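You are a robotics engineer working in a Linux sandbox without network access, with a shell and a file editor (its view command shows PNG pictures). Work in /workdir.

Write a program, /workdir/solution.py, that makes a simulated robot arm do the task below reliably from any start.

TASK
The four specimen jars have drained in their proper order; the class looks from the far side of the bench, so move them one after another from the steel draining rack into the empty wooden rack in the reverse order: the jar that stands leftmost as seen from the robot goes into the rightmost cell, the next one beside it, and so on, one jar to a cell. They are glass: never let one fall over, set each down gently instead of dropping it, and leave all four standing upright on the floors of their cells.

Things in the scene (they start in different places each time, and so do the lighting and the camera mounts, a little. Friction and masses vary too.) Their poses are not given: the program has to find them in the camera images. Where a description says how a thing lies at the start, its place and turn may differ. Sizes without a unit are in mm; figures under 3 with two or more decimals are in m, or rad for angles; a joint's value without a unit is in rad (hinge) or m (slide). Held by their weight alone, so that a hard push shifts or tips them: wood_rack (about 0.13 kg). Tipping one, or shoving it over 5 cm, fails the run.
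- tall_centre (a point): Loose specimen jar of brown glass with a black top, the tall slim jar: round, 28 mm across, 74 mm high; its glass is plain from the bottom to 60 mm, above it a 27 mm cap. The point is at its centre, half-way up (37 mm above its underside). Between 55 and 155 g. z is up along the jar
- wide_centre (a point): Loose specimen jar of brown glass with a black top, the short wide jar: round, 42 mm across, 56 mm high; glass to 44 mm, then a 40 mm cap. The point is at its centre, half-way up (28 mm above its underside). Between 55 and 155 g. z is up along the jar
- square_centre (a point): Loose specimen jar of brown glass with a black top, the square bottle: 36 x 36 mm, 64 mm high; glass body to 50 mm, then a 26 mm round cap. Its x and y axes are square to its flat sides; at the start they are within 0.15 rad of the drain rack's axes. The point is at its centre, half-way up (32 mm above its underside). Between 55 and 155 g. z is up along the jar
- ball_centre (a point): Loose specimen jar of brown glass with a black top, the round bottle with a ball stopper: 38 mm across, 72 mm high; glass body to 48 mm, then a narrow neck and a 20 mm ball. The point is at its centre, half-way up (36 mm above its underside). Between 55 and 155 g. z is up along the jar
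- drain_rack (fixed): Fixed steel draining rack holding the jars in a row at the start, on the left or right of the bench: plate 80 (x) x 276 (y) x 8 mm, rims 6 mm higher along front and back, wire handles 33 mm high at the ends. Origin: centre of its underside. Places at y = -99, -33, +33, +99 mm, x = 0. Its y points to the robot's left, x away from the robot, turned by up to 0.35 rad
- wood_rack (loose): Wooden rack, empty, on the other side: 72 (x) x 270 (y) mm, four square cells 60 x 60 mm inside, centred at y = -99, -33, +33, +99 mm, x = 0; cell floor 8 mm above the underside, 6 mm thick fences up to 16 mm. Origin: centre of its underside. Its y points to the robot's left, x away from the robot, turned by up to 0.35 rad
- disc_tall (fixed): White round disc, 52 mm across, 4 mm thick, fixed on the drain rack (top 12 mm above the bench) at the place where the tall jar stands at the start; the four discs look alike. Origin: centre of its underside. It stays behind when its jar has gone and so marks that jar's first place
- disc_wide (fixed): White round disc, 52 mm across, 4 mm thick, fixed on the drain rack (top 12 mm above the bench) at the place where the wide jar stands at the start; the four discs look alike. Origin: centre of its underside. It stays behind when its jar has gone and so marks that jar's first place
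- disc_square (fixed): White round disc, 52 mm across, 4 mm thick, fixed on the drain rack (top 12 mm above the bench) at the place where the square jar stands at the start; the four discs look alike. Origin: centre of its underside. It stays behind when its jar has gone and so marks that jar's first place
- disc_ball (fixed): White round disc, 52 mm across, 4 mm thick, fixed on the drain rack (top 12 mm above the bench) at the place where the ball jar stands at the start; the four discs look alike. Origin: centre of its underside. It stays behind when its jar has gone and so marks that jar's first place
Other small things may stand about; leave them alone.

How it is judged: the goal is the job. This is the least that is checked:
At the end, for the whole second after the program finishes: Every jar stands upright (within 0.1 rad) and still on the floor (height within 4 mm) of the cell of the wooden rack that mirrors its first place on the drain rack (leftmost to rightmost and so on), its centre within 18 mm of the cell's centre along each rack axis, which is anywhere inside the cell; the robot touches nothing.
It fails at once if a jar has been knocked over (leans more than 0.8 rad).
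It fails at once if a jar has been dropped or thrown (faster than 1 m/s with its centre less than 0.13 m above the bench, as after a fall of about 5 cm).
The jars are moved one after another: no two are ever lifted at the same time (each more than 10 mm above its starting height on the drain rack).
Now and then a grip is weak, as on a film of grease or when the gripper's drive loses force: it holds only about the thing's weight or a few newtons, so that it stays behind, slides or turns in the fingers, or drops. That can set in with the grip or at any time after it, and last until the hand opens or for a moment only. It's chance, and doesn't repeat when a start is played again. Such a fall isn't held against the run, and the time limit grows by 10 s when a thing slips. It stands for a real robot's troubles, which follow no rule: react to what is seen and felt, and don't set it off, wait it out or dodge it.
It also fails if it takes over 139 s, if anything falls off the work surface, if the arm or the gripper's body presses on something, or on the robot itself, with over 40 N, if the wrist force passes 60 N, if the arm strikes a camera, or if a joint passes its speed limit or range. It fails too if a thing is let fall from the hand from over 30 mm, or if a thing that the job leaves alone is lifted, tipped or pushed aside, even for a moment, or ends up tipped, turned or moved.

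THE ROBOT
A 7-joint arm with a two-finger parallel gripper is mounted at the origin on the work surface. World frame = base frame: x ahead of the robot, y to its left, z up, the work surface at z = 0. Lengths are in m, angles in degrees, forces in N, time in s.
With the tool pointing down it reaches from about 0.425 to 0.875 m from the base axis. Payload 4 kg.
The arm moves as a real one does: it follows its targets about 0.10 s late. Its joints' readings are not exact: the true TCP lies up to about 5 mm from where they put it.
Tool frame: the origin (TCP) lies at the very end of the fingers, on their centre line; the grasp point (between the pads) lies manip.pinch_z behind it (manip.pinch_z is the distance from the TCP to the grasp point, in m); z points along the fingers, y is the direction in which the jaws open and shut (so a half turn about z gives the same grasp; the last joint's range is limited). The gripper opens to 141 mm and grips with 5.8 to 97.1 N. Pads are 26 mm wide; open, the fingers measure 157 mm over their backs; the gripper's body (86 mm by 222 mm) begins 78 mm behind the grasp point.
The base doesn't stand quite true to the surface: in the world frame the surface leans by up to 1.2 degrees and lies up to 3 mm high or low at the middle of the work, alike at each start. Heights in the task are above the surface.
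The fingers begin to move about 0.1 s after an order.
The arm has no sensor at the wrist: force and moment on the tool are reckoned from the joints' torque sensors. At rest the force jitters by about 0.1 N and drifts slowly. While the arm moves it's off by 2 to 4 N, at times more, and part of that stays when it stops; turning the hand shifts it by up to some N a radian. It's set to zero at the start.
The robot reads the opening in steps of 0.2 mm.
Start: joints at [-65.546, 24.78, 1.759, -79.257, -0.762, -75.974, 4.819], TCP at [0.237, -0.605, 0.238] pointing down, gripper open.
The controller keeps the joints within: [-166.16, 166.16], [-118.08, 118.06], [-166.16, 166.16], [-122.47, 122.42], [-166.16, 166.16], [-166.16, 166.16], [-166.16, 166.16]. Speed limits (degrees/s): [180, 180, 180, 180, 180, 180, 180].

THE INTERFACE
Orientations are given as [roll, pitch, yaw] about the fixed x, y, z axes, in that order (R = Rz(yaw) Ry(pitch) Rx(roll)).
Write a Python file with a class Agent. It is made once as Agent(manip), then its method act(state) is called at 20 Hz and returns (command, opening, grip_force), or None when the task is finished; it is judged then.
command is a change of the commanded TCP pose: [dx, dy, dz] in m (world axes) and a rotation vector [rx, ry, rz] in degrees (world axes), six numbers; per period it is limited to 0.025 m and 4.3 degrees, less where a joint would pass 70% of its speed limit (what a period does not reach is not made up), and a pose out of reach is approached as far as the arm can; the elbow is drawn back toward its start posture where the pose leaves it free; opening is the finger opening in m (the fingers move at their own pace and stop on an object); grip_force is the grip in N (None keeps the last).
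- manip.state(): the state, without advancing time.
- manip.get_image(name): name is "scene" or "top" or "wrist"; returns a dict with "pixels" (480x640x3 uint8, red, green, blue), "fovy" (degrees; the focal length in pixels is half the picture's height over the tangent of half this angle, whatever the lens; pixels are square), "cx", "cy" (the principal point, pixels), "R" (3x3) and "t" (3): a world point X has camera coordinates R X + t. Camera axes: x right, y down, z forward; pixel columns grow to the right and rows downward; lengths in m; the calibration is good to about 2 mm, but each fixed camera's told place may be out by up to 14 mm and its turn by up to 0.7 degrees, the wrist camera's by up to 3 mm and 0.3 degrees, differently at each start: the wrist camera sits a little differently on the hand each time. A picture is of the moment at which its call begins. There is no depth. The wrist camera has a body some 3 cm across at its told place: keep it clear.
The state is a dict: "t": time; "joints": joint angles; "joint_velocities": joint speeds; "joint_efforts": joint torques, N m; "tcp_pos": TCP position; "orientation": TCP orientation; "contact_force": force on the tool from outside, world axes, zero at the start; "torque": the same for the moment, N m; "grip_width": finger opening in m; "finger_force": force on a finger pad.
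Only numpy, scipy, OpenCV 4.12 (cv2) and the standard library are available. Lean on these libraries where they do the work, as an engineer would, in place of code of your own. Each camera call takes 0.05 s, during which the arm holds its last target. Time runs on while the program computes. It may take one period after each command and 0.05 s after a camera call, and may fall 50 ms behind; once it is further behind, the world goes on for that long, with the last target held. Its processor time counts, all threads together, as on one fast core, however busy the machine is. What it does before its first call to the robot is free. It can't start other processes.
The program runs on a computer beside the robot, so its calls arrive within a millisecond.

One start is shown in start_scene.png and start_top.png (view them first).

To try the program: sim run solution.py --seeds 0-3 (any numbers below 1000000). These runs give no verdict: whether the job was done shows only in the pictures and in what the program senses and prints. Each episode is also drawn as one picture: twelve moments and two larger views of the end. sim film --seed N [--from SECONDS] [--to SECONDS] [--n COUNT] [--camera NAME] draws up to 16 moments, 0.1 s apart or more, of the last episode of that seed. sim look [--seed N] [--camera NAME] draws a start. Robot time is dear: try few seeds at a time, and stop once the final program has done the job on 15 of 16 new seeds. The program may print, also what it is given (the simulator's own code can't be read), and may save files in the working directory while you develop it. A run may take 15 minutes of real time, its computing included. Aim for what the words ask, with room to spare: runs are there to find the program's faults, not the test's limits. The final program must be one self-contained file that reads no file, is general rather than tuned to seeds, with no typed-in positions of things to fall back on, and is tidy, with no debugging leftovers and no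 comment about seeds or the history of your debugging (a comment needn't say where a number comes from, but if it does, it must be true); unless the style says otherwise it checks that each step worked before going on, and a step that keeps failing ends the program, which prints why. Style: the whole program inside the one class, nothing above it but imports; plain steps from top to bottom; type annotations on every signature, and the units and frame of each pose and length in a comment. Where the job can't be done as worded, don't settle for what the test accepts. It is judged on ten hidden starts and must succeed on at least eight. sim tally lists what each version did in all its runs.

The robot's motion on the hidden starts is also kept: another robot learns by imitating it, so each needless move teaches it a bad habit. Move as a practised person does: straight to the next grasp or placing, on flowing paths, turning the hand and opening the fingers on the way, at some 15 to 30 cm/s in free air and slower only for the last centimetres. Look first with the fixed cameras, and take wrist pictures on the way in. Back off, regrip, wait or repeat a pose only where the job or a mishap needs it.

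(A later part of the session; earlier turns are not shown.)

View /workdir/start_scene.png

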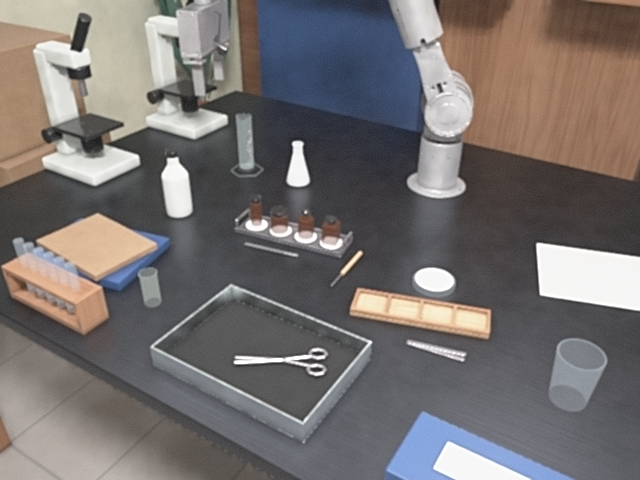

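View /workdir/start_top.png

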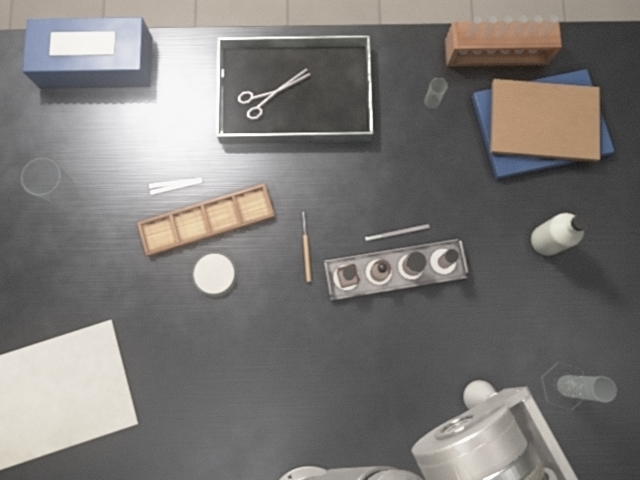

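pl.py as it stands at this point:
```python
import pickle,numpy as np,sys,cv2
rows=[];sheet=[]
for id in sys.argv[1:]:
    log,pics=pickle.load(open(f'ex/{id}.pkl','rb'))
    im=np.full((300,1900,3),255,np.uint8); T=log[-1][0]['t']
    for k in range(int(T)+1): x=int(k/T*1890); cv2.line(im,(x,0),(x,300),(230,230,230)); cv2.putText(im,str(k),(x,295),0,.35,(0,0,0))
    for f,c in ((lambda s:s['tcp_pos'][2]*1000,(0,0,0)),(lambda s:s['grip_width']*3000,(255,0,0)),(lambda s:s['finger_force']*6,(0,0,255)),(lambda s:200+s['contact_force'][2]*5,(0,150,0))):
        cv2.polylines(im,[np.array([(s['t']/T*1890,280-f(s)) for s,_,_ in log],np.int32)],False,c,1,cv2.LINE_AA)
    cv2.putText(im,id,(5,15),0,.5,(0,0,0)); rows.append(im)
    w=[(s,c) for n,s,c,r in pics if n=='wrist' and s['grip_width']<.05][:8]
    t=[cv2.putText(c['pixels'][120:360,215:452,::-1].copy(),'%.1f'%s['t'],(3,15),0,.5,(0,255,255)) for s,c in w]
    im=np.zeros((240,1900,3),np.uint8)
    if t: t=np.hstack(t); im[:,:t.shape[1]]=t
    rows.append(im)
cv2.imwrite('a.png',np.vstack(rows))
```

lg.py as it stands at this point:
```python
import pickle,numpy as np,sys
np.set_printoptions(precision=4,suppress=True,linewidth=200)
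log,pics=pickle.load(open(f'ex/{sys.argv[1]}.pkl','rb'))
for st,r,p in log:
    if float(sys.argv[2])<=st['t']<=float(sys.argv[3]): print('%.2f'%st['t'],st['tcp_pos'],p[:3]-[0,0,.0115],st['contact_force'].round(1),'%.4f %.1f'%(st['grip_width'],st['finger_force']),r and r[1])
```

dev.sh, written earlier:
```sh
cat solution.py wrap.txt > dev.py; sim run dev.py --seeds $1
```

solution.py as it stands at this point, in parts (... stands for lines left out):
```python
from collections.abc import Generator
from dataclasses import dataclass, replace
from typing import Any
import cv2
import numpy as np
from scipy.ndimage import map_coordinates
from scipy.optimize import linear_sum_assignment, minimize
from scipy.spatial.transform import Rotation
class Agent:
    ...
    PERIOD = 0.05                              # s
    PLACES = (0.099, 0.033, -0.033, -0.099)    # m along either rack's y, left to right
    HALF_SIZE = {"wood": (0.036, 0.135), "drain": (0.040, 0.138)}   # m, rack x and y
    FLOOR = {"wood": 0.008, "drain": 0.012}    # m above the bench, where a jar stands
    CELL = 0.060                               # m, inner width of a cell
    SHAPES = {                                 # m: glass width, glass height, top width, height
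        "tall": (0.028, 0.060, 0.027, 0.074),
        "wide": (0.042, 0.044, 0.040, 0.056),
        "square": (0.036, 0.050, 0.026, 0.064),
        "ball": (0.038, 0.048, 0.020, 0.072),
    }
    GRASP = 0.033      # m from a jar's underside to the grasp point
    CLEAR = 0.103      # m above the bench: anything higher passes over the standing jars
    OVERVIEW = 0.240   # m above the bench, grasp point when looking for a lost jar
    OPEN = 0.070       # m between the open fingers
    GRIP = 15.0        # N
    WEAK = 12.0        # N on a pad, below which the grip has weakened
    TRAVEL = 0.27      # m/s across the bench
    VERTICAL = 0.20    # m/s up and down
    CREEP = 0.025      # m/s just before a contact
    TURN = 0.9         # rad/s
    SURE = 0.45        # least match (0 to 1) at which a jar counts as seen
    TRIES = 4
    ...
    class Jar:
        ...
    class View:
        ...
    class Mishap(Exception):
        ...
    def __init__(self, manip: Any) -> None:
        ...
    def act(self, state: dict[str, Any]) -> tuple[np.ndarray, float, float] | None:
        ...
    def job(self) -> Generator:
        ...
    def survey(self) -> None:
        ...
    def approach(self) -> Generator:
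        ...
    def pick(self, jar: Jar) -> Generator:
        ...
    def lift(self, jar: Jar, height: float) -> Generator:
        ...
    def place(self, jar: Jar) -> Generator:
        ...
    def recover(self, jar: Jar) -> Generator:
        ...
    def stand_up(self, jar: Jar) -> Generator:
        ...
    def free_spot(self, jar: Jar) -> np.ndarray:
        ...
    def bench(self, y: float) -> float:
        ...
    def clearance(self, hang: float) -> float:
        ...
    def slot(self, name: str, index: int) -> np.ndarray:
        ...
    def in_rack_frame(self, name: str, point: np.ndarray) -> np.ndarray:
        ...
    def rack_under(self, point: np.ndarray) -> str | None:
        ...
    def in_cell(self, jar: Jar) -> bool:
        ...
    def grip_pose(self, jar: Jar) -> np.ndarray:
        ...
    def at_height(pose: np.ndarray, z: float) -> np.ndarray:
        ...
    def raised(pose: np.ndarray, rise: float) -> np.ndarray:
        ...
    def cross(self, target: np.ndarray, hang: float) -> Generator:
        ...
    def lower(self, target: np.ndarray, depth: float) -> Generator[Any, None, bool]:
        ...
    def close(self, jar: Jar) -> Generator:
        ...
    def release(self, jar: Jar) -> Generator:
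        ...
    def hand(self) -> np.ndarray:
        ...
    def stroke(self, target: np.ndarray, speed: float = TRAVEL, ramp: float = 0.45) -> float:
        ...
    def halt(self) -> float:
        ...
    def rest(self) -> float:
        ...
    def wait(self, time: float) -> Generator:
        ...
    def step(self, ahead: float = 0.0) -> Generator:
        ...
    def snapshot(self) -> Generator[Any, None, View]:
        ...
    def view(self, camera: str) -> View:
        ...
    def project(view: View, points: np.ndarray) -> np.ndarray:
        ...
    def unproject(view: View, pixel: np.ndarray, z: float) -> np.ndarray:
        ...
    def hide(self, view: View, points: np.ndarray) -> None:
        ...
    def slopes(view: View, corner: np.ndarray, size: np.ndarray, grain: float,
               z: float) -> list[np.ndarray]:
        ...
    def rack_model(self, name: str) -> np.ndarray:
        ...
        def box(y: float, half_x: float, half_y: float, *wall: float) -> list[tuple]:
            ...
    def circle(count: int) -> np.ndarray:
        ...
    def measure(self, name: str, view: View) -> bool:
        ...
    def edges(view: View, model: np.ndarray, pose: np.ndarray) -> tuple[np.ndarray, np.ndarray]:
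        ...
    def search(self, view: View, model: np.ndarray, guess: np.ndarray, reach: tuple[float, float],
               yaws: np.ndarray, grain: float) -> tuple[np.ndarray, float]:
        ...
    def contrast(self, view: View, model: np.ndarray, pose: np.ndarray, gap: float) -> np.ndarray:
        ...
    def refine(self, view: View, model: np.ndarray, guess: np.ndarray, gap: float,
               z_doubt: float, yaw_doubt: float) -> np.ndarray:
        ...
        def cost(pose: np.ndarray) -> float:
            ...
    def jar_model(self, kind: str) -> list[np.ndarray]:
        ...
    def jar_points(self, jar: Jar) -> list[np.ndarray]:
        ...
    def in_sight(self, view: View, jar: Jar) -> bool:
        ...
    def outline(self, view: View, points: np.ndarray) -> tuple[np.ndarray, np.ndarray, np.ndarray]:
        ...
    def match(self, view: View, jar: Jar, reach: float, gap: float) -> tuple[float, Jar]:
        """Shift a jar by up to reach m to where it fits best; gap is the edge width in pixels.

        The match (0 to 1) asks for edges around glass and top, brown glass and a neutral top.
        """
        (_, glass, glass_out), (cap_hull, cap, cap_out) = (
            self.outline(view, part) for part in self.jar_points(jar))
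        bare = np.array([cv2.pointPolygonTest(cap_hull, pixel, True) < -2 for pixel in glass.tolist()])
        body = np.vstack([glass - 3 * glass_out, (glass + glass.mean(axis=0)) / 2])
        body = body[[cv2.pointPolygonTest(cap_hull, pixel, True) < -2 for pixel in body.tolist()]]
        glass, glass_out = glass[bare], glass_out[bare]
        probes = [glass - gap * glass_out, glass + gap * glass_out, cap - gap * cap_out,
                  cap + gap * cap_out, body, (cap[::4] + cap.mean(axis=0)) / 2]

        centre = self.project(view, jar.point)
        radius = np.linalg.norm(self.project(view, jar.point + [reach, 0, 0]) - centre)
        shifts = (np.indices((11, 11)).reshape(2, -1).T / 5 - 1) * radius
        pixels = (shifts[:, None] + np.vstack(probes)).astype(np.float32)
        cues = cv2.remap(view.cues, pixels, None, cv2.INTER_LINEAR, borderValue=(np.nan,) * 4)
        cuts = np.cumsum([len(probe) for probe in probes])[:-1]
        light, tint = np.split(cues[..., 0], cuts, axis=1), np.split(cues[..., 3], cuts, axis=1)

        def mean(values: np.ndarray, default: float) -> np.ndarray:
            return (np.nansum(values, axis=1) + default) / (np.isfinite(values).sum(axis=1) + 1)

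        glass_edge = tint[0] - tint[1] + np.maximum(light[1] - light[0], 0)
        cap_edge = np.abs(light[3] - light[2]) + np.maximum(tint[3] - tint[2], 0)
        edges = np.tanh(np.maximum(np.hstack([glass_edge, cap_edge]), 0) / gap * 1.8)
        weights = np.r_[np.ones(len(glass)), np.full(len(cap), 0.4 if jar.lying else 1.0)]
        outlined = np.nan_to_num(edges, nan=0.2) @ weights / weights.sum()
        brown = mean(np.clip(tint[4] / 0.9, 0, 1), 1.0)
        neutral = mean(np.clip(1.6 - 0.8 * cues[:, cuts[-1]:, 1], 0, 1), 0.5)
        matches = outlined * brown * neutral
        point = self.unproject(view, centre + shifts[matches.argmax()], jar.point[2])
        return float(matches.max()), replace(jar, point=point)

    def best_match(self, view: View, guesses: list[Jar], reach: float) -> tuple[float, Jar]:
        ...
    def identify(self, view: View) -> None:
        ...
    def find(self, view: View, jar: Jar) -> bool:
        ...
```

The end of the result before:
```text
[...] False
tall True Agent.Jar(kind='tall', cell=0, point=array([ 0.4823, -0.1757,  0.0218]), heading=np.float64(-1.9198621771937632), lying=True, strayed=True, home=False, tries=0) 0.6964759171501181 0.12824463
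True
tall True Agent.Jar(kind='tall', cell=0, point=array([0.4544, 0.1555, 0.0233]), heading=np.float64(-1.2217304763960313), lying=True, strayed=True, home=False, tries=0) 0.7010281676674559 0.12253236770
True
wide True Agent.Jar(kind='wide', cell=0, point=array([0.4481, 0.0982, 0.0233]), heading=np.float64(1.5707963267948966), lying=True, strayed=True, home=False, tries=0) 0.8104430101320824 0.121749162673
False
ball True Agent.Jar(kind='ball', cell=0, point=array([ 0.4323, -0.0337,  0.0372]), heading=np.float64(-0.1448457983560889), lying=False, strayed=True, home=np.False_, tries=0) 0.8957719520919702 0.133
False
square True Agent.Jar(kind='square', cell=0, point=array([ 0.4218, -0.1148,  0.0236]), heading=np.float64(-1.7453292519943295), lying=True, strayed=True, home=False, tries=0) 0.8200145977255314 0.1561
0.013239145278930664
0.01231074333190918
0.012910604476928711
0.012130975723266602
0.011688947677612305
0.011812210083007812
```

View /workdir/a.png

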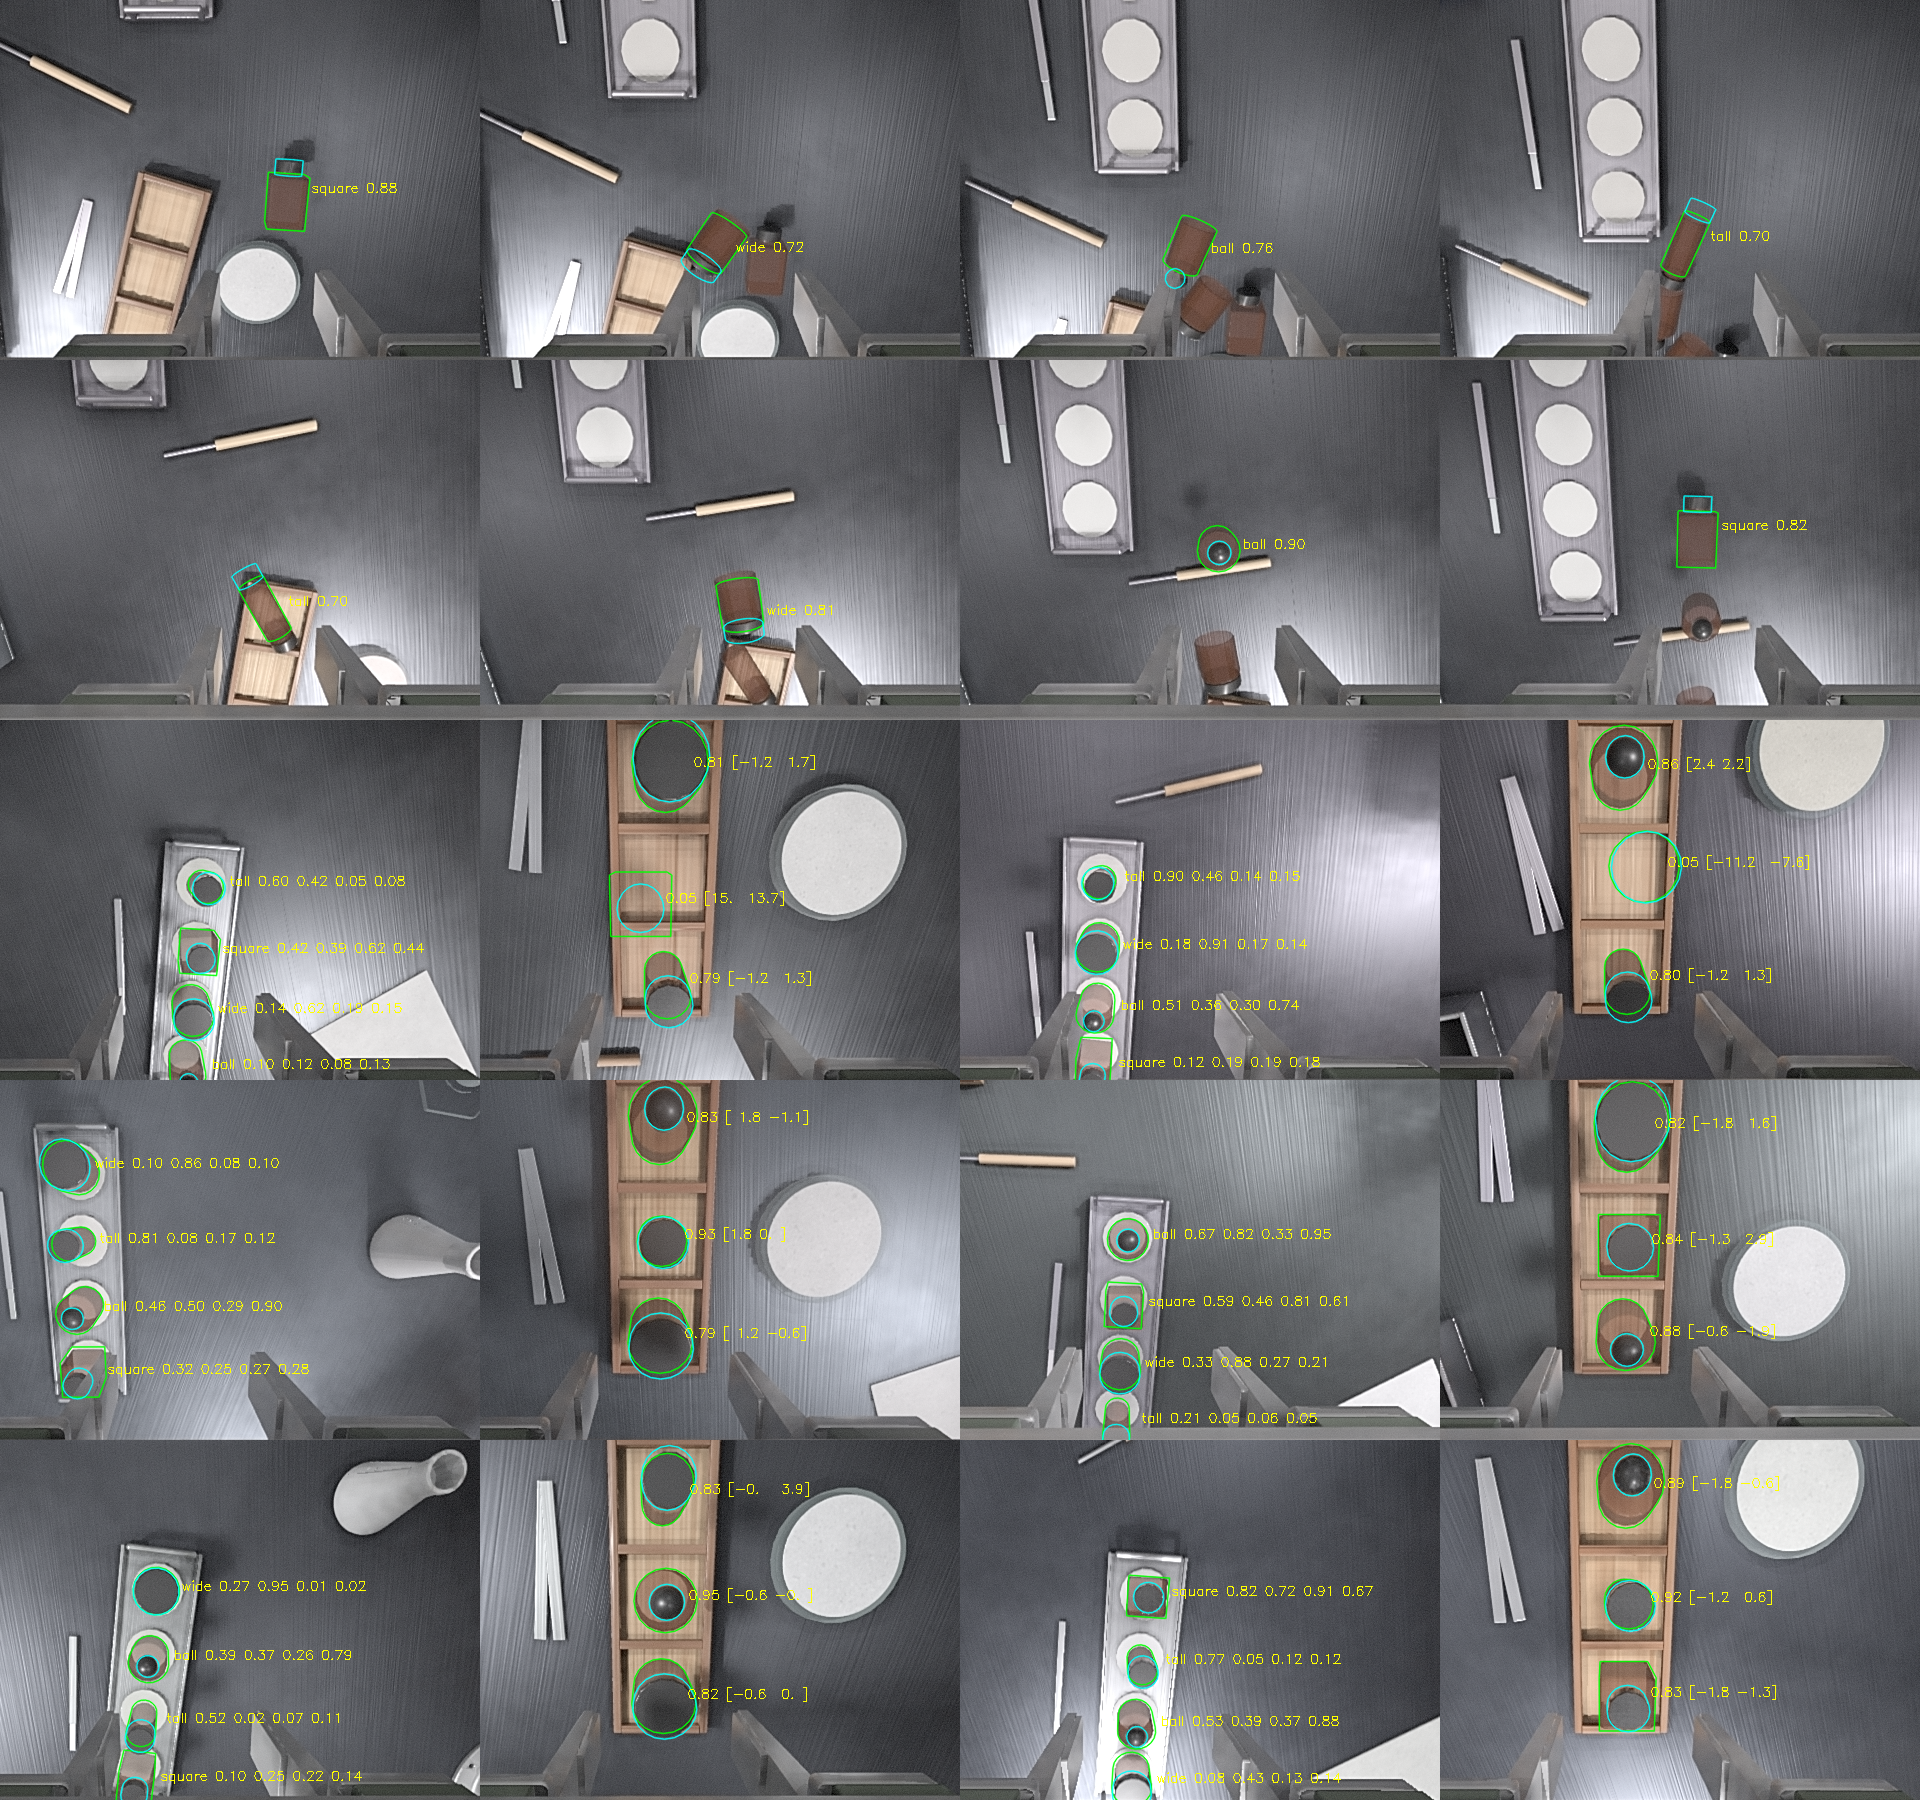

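```bash
cd /workdir; python3 - <<'E'
s=open('solution.py').read()
a=s.index("        (_, glass, glass_out), (cap_hull"); b=s.index("        centre = self.project(view, jar.point)")
s=s[:a]+'''        def beyond(hull: np.ndarray, pixels: np.ndarray) -> list[bool]:
            return [cv2.pointPolygonTest(hull, pixel, True) < -2 for pixel in pixels.tolist()]

        def mean(values: np.ndarray, default: float) -> np.ndarray:
            return (np.nansum(values, axis=1) + default) / (np.isfinite(values).sum(axis=1) + 1)

        (glass_hull, glass, glass_out), (cap_hull, cap, cap_out) = (
            self.outline(view, part) for part in self.jar_points(jar))
        body = np.vstack([glass - 3 * glass_out, (glass + glass.mean(axis=0)) / 2])
        body, lid = body[beyond(cap_hull, body)], (cap[::4] + cap.mean(axis=0)) / 2
        if jar.lying:   # the edge between glass and top would fit either end of the glass
            shown = beyond(glass_hull, cap)
            cap, cap_out = cap[shown], cap_out[shown]
        else:           # the top hides some of the glass
            shown = beyond(cap_hull, glass)
            glass, glass_out = glass[shown], glass_out[shown]
        probes = [glass - gap * glass_out, glass + gap * glass_out,
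                  cap - gap * cap_out, cap + gap * cap_out, body, lid]

'''+s[b:]
a=s.index("        def mean(values",s.index("light, tint = np.split")); b=s.index("        glass_edge =")
s=s[:a]+s[b:]
s=s.replace("""        weights = np.r_[np.ones(len(glass)), np.full(len(cap), 0.4 if jar.lying else 1.0)]
        outlined = np.nan_to_num(edges, nan=0.2) @ weights / weights.sum()
""","""        outlined = np.nan_to_num(edges, nan=0.2).mean(axis=1)
""")
s=s.replace("np.clip(1.6 - 0.8 * cues[:, cuts[-1]:, 1], 0, 1)","np.clip(2.0 - 0.8 * cues[:, cuts[-1]:, 1], 0, 1)")
open('solution.py','w').write(s)
E
python3 t4.py | grep Jar| cut -c1-200; python3 -c "
import cv2,numpy as np;a=cv2.imread('a.png'); cv2.imwrite('b.png',np.vstack([a[:720],cv2.resize(np.hstack([a[1230:1440,:160],a[1230:1440,1040:1200],a[1590:1800,80:240],a[870:1080,1040:1200]]),None,fx=3,fy=3,interpolation=cv2.INTER_CUBIC)]))"
```

View /workdir/b.png

```text
square True Agent.Jar(kind='square', cell=0, point=array([ 0.4336, -0.0285,  0.0228]), heading=np.float64(-1.5707963267948968), lying=True, strayed=True, home=False, tries=0) 0.8825354088436473 0.1467
wide True Agent.Jar(kind='wide', cell=0, point=array([ 0.4885, -0.0371,  0.0266]), heading=np.float64(0.8726646259971648), lying=True, strayed=True, home=False, tries=0) 0.7091913075165311 0.117209434
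ball True Agent.Jar(kind='ball', cell=0, point=array([ 0.4956, -0.0978,  0.0256]), heading=np.float64(1.2217304763960306), lying=True, strayed=True, home=False, tries=0) 0.6808976883238013 0.130559444
tall True Agent.Jar(kind='tall', cell=0, point=array([ 0.4834, -0.1724,  0.0223]), heading=np.float64(-1.9198621771937632), lying=True, strayed=True, home=False, tries=0) 0.6178001276953098 0.11780166
tall True Agent.Jar(kind='tall', cell=0, point=array([0.4498, 0.1667, 0.0233]), heading=np.float64(1.9198621771937625), lying=True, strayed=True, home=False, tries=0) 0.7222068531020072 0.127447605133
wide True Agent.Jar(kind='wide', cell=0, point=array([0.4477, 0.0917, 0.0238]), heading=np.float64(1.5707963267948966), lying=True, strayed=True, home=False, tries=0) 0.7278411204759488 0.129351139068
ball True Agent.Jar(kind='ball', cell=0, point=array([ 0.4323, -0.0337,  0.0372]), heading=np.float64(-0.1448457983560889), lying=False, strayed=True, home=np.False_, tries=0) 0.895771939646114 0.1337
square True Agent.Jar(kind='square', cell=0, point=array([ 0.4218, -0.1149,  0.0236]), heading=np.float64(-1.7453292519943295), lying=True, strayed=True, home=False, tries=0) 0.7787283961130282 0.1483
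```

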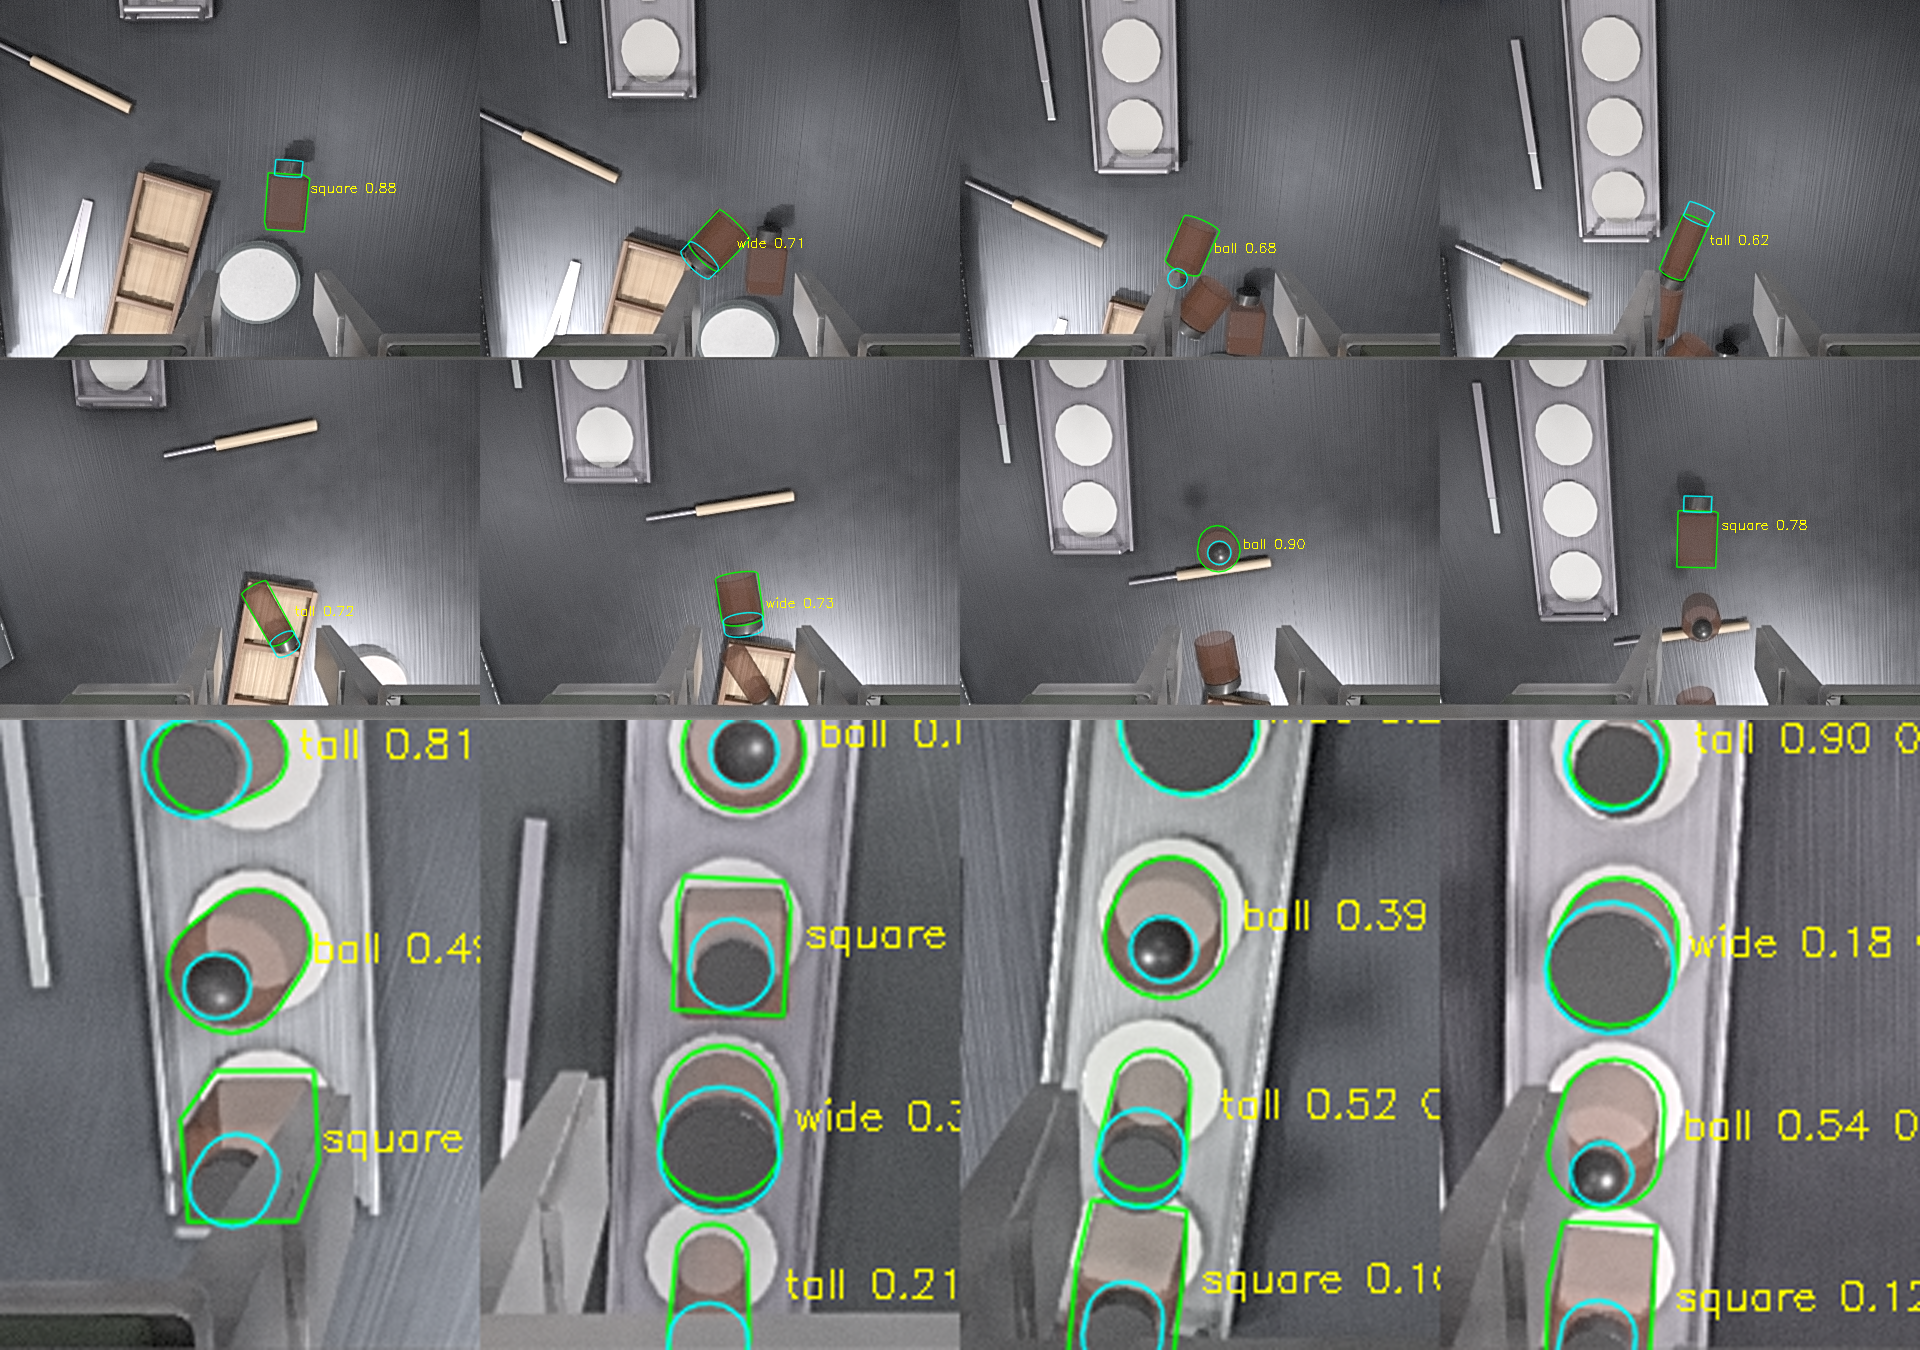

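```bash
cd /workdir; cat > wrap.txt <<'E'

import pickle as _p
np.set_printoptions(precision=4,suppress=True,linewidth=220)
class _M:
    def __init__(s,m): s.m=m; s.pinch_z=m.pinch_z; s.pics=[]; s.a=None
    def get_image(s,n):
        c=s.m.get_image(n); s.pics.append((n,s.a.state,c,{k:v.copy() for k,v in s.a.racks.items()})); return c
_A=Agent
class Agent(_A):
    def __init__(s,m):
        super().__init__(_M(m)); s.manip.a=s; s.log=[]; s.ms=[]
    def best_match(s,v,g,r):
        m,j=super().best_match(v,g,r)
        s.ms.append((len(s.manip.pics)-1,m,dict(vars(j))))
        if len(g)<20: print('  m %.1f %s %.2f'%(s.state['t'],j.kind,m),((j.point-g[0].point)*1000).round(1)[:2],'turn %.2f'%(j.heading-g[len(g)//2].heading),'lying'*j.lying)
        return m,j
    def measure(s,n,v):
        o=s.racks[n]; r=super().measure(n,v); print('  r %.1f'%s.state['t'],n,r,((s.racks[n]-o)*1000).round(1),'%.2f'%np.nanmean(s.contrast(v,s.models[n],s.racks[n],.001))); return r
    def lower(s,t,d):
        r=yield from super().lower(t,d)
        if d or r: print('  set %.1f'%s.state['t'],r,((s.hand()-t)*1000).round(1),'slipped'*bool(s.slipped))
        return r
    def close(s,j):
        e=s.hand()-s.goal
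        yield from super().close(j); print('  grip %.1f'%s.state['t'],j.kind,round(s.state['grip_width'],4),(e*1000).round(1))
    def act(s,st):
        try: r=super().act(st)
        except Exception:
            import traceback; print(traceback.format_exc()); r=None
        s.log.append((st,r,s.trail[-1]))
        if r is None:
            id='%06d'%(int(abs(s.manip.pics[0][2]['t'][0])*1e9)%1000000)
            s.manip.get_image('top'); s.manip.get_image('wrist'); s.manip.get_image('scene')
            _p.dump((s.log,s.manip.pics),open(f'/workdir/ex/{id}.pkl','wb')); _p.dump(s.ms,open(f'/workdir/ex/{id}.ms','wb')); print('id',id)
        return r
E
rm ex/*; sh dev.sh 11-12
```

```text
seed 11: ran (39.52 s, 0.07 s of it while the program computed)
  peaks (forces smoothed over 0.04 s; joint_speed as a share of its limit): {'wrist_N': 15.16, 'joint_speed': 0.32}
  printed:
      r 2.0 wood True [13.5  4.3  5.5  7.4] 0.41
      r 3.9 drain True [ 4.5  2.7 -3.7  1.5] 0.50
      m 4.5 wide 0.88 [-0.1 -0.4] turn 0.00 
      grip 5.6 wide 0.0416 [-0.5 -0.5  1.2  2.5 -3.1]
      r 9.1 wood True [  0.2  -1.7   0.8 -16.7] 0.28
      set 11.1 True [-0.1  0.1  2.2  0.2 -0.1] slipped
      m 11.8 wide 0.89 [-1.3  2.3] turn 0.00 
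      m 14.6 square 0.85 [-0.9 -0.2] turn -0.08 
      grip 15.8 square 0.0361 [-0.5 -0.2 -1.  -3.5 -1.2]
    16.5 s, square jar: weak grip, gripping again
      grip 17.2 square 0.0359 [0.6 0.6 0.4 0.  2.3]
      r 20.4 wood True [-0.   0.1  1.2  5.9] 0.42
      set 21.4 True [-0.7 -0.2 -2.4 -0.8  0.2] 
      m 22.1 square 0.76 [-1.6  1.1] turn 0.00 
      m 24.5 tall 0.88 [-1.   3.4] turn 0.00 
      grip 25.7 tall 0.0276 [ 0.3 -0.7 -0.1 -1.4 -1.4]
      r 28.4 wood True [ 0.8  0.   0.9 -0.3] 0.48
      set 29.5 True [-0.7 -0.  -4.4 -0.7 -0.1] 
      m 30.3 tall 0.87 [-2.  -0.8] turn 0.00 
      m 32.2 ball 0.94 [ 0.6 -0.6] turn 0.00 
      grip 33.4 ball 0.0377 [ 0.1  0.1 -0.6 -0.7 -0.2]
      r 35.8 wood True [ 0.4  0.6 -0.8  1.5] 0.51
      set 36.9 True [-0.4 -0.1 -3.3 -1.1  0.1] 
      m 37.7 ball 0.89 [-1.6 -1.5] turn 0.00 
    All four jars stand in their cells.
    id 482676
seed 12: ran (29.95 s, 0.05 s of it while the program computed)
  peaks (forces smoothed over 0.04 s; joint_speed as a share of its limit): {'wrist_N': 26.86, 'joint_speed': 0.52}
  printed:
      r 2.5 drain True [  3.  -10.9   4.4  12.5] 0.62
      m 3.1 ball 0.93 [1.1 3.2] turn 0.00 
      grip 4.2 ball 0.0377 [-0.2 -1.6  1.5  0.4 -3.9]
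      r 5.7 wood True [-2.6  3.4  1.1 14.7] 0.37
      set 6.8 True [-0.2 -1.5 -1.9 -1.8 -0.7] 
      m 7.5 ball 0.94 [-0.2 -0.6] turn 0.00 
      m 8.6 square 0.84 [-0.4  1.8] turn -0.08 
      grip 9.8 square 0.0359 [-0.5  0.4 -0.7 -0.2  0.4]
      r 11.5 wood True [-1.4  0.1  1.9 13.3] 0.47
      set 12.8 True [-0.   0.4 -6.4  6.3 -1.2] 
      m 13.5 square 0.85 [-0.1 -0.6] turn 0.00 
      m 14.9 wide 0.92 [-0.4  3.9] turn 0.00 
      grip 16.1 wide 0.0416 [-0.4  0.1 -0.7 -0.2  0.4]
      r 18.2 wood True [  1.6  -0.4   1.1 -12.8] 0.48
      set 19.6 False [-0.3  0.4 -9.6  1.9  0.2] 
      m 20.3 wide 0.80 [-0.3 -1.2] turn 0.00 
      m 22.2 tall 0.90 [0.3 3.4] turn 0.00 
      grip 23.4 tall 0.0276 [-0.4  0.2 -0.9 -0.5  0.5]
      r 26.1 wood True [ 0.5  0.1 -0.2 -1.6] 0.53
      set 27.4 True [-0.8  1.2 -9.1  3.4  0.1] 
      m 28.1 tall 0.75 [-1.5 -0.9] turn 0.00 
    All four jars stand in their cells.
    id 332947
seed 11 drawn, picture: /workdir/pics/film_32_11.png
seed 12 drawn, picture: /workdir/pics/film_32_12.png
2 run
```

```bash
cd /workdir; python3 pl.py 482676 332947; python3 lg.py 482676 15.6 18; python3 lg.py 332947 5.7 8
```

View /workdir/a.png

```text
15.62 [0.4476 0.2954 0.0266] [0.4498 0.2943 0.0291] [-0.6  0.3  0.8] 0.0477 0.0 0.0
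15.67 [0.4477 0.2954 0.0265] [0.4498 0.2943 0.0291] [0.2 0.1 1.3] 0.0407 0.1 0.0
15.72 [0.4476 0.2954 0.0264] [0.4498 0.2943 0.0291] [ 0.1 -0.1  2.2] 0.0361 14.9 0.0
15.77 [0.4476 0.2954 0.0264] [0.4498 0.2943 0.0292] [ 0.2 -0.4  3.8] 0.0361 14.9 0.0
15.82 [0.4476 0.2954 0.0264] [0.4498 0.2943 0.03  ] [ 0.2 -0.6  3.8] 0.0361 14.9 0.0
15.87 [0.4476 0.2954 0.0264] [0.4498 0.2943 0.0319] [ 0.2 -0.5  1.1] 0.0361 14.9 0.0
15.92 [0.4475 0.2953 0.0267] [0.4498 0.2943 0.0336] [-0.4 -0.4 -0.7] 0.0359 11.7 0.0
15.97 [0.4472 0.2949 0.0273] [0.4498 0.2943 0.0346] [-0.5  0.3 -0.7] 0.0359 10.8 0.0
16.02 [0.4472 0.2945 0.0281] [0.4498 0.2943 0.0348] [-0.7  0.  -0.8] 0.0359 10.8 0.0
16.07 [0.4474 0.2943 0.0293] [0.4498 0.2943 0.0346] [-1.  -0.1 -0.7] 0.0359 10.7 0.0
16.12 [0.4481 0.2944 0.0303] [0.4498 0.2943 0.034 ] [-0.4  0.3 -1.6] 0.0359 10.7 0.0
16.17 [0.4487 0.2946 0.0309] [0.4498 0.2943 0.0329] [ 0.1 -0.3 -1.1] 0.0359 10.7 0.0
16.22 [0.449  0.2946 0.0311] [0.4498 0.2943 0.0316] [-0.2 -0.  -1.5] 0.0359 10.7 0.0
16.27 [0.449  0.2944 0.0312] [0.4498 0.2943 0.0304] [-0.3 -0.2 -1.5] 0.0359 10.7 0.0
16.32 [0.4493 0.2944 0.0312] [0.4498 0.2943 0.0295] [-0.4 -0.3 -1.3] 0.0359 10.7 0.0
16.37 [0.45   0.2949 0.0313] [0.4498 0.2943 0.0291] [ 0.1 -0.1 -1.1] 0.0359 10.7 0.0
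16.42 [0.4507 0.2953 0.0313] [0.4498 0.2943 0.0291] [-0.7  0.4 -1.6] 0.0359 10.7 0.0
16.47 [0.4511 0.2956 0.0313] [0.4498 0.2943 0.0291] [-0.9  0.1 -1.3] 0.0359 10.7 0.07
16.52 [0.4512 0.2956 0.0312] [0.4498 0.2943 0.0291] [-1.1 -0.2  0.5] 0.0359 10.7 0.07
16.57 [0.4512 0.2956 0.031 ] [0.4498 0.2943 0.0291] [-0.9  0.2  0.3] 0.0359 10.7 0.07
16.62 [0.451  0.2954 0.0306] [0.4498 0.2943 0.0291] [-0.8 -0.1 -0.7] 0.0390 0.0 0.07
16.67 [0.4508 0.2952 0.0302] [0.4498 0.2943 0.0291] [-0.5 -0.2 -0.3] 0.0448 0.0 0.07
16.72 [0.4506 0.295  0.0298] [0.4498 0.2943 0.0291] [-1.5 -0.   0.1] 0.0514 0.0 0.07
16.77 [0.4504 0.2949 0.0295] [0.4498 0.2943 0.0291] [-1.1 -0.2 -0.2] 0.0583 0.0 0.0
16.82 [0.4502 0.2947 0.0291] [0.4498 0.2943 0.0291] [-1.3 -0.  -0.5] 0.0651 0.0 0.0
16.87 [0.45   0.2946 0.0289] [0.4498 0.2943 0.0291] [-1.5  0.5 -0.1] 0.0683 0.0 0.0
16.92 [0.4499 0.2944 0.0287] [0.4498 0.2943 0.0291] [-1.8  0.3 -0.2] 0.0662 0.0 0.0
16.97 [0.4499 0.2945 0.0286] [0.4498 0.2943 0.0291] [-1.1  0.3 -0. ] 0.0611 0.0 0.0
17.02 [0.4499 0.2945 0.0286] [0.4498 0.2943 0.0291] [-1.2  0.3 -0.2] 0.0546 0.0 0.0
17.07 [0.45   0.2946 0.0286] [0.4498 0.2943 0.0291] [-1.5  0.2 -0.1] 0.0477 0.0 0.0
17.12 [0.45   0.2946 0.0286] [0.4498 0.2943 0.0291] [-1.4  0.1 -0.2] 0.0407 0.0 0.0
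17.17 [0.4502 0.2947 0.0286] [0.4498 0.2943 0.0291] [-1.3 -0.5 -0.5] 0.0359 15.0 0.0
17.22 [0.4502 0.2947 0.0286] [0.4498 0.2943 0.0292] [-1.3 -0.6 -0.2] 0.0359 15.0 0.0
17.27 [0.4502 0.2947 0.0286] [0.4498 0.2943 0.03  ] [-1.4 -0.6 -0.3] 0.0359 15.0 0.0
17.32 [0.4502 0.2947 0.0286] [0.4498 0.2943 0.0319] [-1.5 -0.5 -1.8] 0.0359 15.0 0.0
17.37 [0.4502 0.2948 0.0287] [0.4498 0.2943 0.0353] [-1.9 -0.4 -2. ] 0.0359 15.0 0.0
17.42 [0.4501 0.2947 0.0291] [0.4498 0.2943 0.0403] [-0.6 -0.6 -2.2] 0.0359 15.0 0.0
17.47 [0.4494 0.2943 0.0304] [0.4498 0.2943 0.0469] [-0.9 -0.4 -4.6] 0.0359 15.0 0.0
17.52 [0.4488 0.2938 0.034 ] [0.4498 0.2943 0.055 ] [ 0.3 -1.5 -4.3] 0.0359 15.0 0.0
17.57 [0.4489 0.2937 0.0397] [0.4498 0.2943 0.0642] [ 0.5  0.5 -2.7] 0.0359 15.0 0.0
17.62 [0.4493 0.2939 0.0472] [0.4498 0.2943 0.0741] [ 1.2  0.1 -3.2] 0.0359 15.0 0.0
17.67 [0.4497 0.2942 0.0559] [0.4498 0.2943 0.0841] [ 0.2 -0.4 -2.4] 0.0359 15.0 0.0
17.72 [0.45   0.2944 0.0654] [0.4498 0.2943 0.0941] [-0.9 -0.  -2.2] 0.0359 15.0 0.0
17.77 [0.4502 0.2945 0.0753] [0.4498 0.2943 0.1034] [-1.5  0.6 -1.7] 0.0359 15.0 0.0
17.82 [0.4503 0.2946 0.0853] [0.4498 0.2941 0.1118] [-0.4 -0.6 -0.2] 0.0359 15.0 0.0
17.87 [0.4504 0.2947 0.095 ] [0.45   0.2931 0.1187] [-1.4 -0.4 -0.3] 0.0359 15.0 0.0
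17.92 [0.4505 0.2947 0.1041] [0.4506 0.2906 0.1239] [-1.2  0.6  0.1] 0.0359 15.0 0.0
17.97 [0.4506 0.2943 0.112 ] [0.4515 0.2861 0.1276] [-0.7  0.1 -1.5] 0.0359 15.0 0.0
5.70 [0.3768 0.0618 0.1266] [0.3746 0.0603 0.1032] [-2.5  1.7 -0.4] 0.0377 15.0 0.0
5.80 [0.3744 0.0637 0.1179] [0.3743 0.0612 0.0942] [-4.1  0.6  1.5] 0.0377 15.0 0.0
5.85 [0.3752 0.0644 0.111 ] [0.3739 0.0623 0.0846] [-0.9  0.3 -0.2] 0.0377 15.0 0.0
5.90 [0.3753 0.0649 0.1023] [0.3736 0.0629 0.0748] [-3.   1.  -0.9] 0.0377 15.0 0.0
5.95 [0.375  0.065  0.0929] [0.3736 0.063  0.0655] [-1.2  1.9  0. ] 0.0377 15.0 0.0
6.00 [0.3746 0.0649 0.0832] [0.3736 0.063  0.0573] [-2.2  0.4 -1.3] 0.0377 15.0 0.0
6.05 [0.3742 0.0656 0.0736] [0.3736 0.063  0.0505] [-0.3  2.  -1.6] 0.0377 15.0 0.0
6.10 [0.3738 0.0661 0.0648] [0.3736 0.063  0.0453] [-0.8  0.9 -0.1] 0.0377 15.0 0.0
6.15 [0.3737 0.0661 0.0571] [0.3736 0.063  0.0418] [-2.8  0.5 -1.2] 0.0377 15.0 0.0
6.20 [0.3737 0.0657 0.0508] [0.3736 0.063  0.0396] [-2.9  0.6 -2.4] 0.0377 15.0 0.0
6.25 [0.3738 0.0652 0.0461] [0.3736 0.063  0.0381] [-2.5 -0.2 -2.4] 0.0377 15.0 0.0
6.30 [0.3739 0.0648 0.0429] [0.3736 0.063  0.0368] [-2.2  0.3 -2.5] 0.0377 15.0 0.0
6.35 [0.3741 0.0645 0.0407] [0.3736 0.063  0.0356] [-1.8  0.2 -2.1] 0.0377 15.0 0.0
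6.40 [0.3743 0.0639 0.039 ] [0.3736 0.063  0.0343] [-0.6  0.2 -1.3] 0.0377 15.0 0.0
6.45 [0.3742 0.0633 0.0374] [0.3736 0.063  0.0331] [-0.1  0.  -1.6] 0.0377 15.0 0.0
6.50 [0.374  0.0627 0.0358] [0.3736 0.063  0.0318] [-1.7  0.2 -1.7] 0.0377 15.0 0.0
6.55 [0.3738 0.0622 0.0343] [0.3736 0.063  0.0306] [-2.1 -0.3 -1.1] 0.0377 15.0 0.0
6.60 [0.3735 0.0619 0.0329] [0.3736 0.063  0.0293] [-1.7 -0.8 -1.3] 0.0377 15.0 0.0
6.65 [0.3734 0.0617 0.0314] [0.3736 0.063  0.0281] [-1.7 -0.3 -0.2] 0.0377 15.0 0.0
6.70 [0.3733 0.0616 0.0301] [0.3736 0.063  0.0306] [-1.8  0.8 12.8] 0.0377 15.0 0.0
6.75 [0.3734 0.0615 0.0298] [0.3736 0.063  0.0306] [-2.4  3.1 24.4] 0.0377 15.0 0.07
6.80 [0.3734 0.0615 0.03  ] [0.3736 0.063  0.0306] [-0.5  0.6  9.7] 0.0377 15.0 0.07
6.85 [0.3733 0.0616 0.0301] [0.3736 0.063  0.0306] [-0.8 -0.   4. ] 0.0377 15.0 0.07
6.90 [0.3733 0.0616 0.03  ] [0.3736 0.063  0.0306] [-1.1  0.4  0.7] 0.0407 0.0 0.07
6.95 [0.3731 0.0615 0.0299] [0.3736 0.063  0.0307] [-0.4  0.6  0.8] 0.0464 0.0 0.07
7.00 [0.373  0.0612 0.0299] [0.3736 0.063  0.0313] [-0.   1.1  1.1] 0.0531 0.0 0.07
7.05 [0.3729 0.0609 0.0299] [0.3736 0.063  0.0329] [0.2 0.5 0.7] 0.0599 0.0 0.07
7.10 [0.3728 0.061  0.03  ] [0.3736 0.063  0.0358] [-0.2  1.   0.9] 0.0662 0.0 0.07
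7.15 [0.3723 0.0609 0.0305] [0.3736 0.063  0.0401] [-0.4  0.4 -0.6] 0.0686 0.0 0.07
7.20 [0.3715 0.0607 0.0321] [0.3736 0.063  0.0458] [-1.5  0.7 -1.2] 0.0696 0.0 0.07
7.25 [0.3711 0.061  0.0354] [0.3736 0.063  0.0527] [-1.9  0.6 -0.2] 0.0697 0.0 0.07
7.30 [0.3713 0.0613 0.0403] [0.3736 0.063  0.0606] [-3.5  0.7 -0.6] 0.0699 0.0 0.07
7.35 [0.372  0.0617 0.0467] [0.3736 0.063  0.069 ] [-2.2  0.3 -0.3] 0.0699 0.0 0.07
7.40 [0.3728 0.0622 0.0541] [0.3736 0.063  0.0775] [-1.2  0.6 -1. ] 0.0699 0.0 0.07
7.45 [0.3735 0.0625 0.0622] [0.3736 0.063  0.0854] [-2.1 -0.3 -0.6] 0.0699 0.0 0.07
7.50 [0.3739 0.0627 0.0705] [0.3736 0.063  0.0953] [-2.1  1.  -0.1] 0.0699 0.0 0.07
7.55 [0.3741 0.0629 0.0788] [0.3739 0.0625 0.1023] [-0.9  0.5 -2.2] 0.0699 0.0 0.07
7.65 [0.3744 0.0644 0.0925] [0.3747 0.061  0.1051] [-2.4  0.4 -0.8] 0.0699 0.0 0.07
7.70 [0.3742 0.0653 0.0973] [0.3764 0.0579 0.1068] [-1.9  0.4  0.2] 0.0699 0.0 0.07
7.75 [0.3736 0.0646 0.1015] [0.3791 0.053  0.1074] [-4.8  2.   0.9] 0.0699 0.0 0.07
7.80 [0.3747 0.0619 0.1042] [0.3828 0.0461 0.1075] [-2.7  2.3  0.7] 0.0699 0.0 0.07
7.85 [0.3771 0.058  0.1059] [0.3876 0.0373 0.1075] [-2.5  3.  -0.1] 0.0699 0.0 0.07
7.90 [0.3805 0.0514 0.1073] [0.3932 0.027  0.1075] [-2.4  0.7 -0.1] 0.0699 0.0 0.07
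7.95 [0.3847 0.0435 0.1081] [0.3994 0.0155 0.1075] [-3.   2.5 -0. ] 0.0699 0.0 0.07
8.00 [0.3897 0.0339 0.1085] [0.4059 0.0037 0.1075] [-2.5  2.1  1.3] 0.0699 0.0 0.07
```

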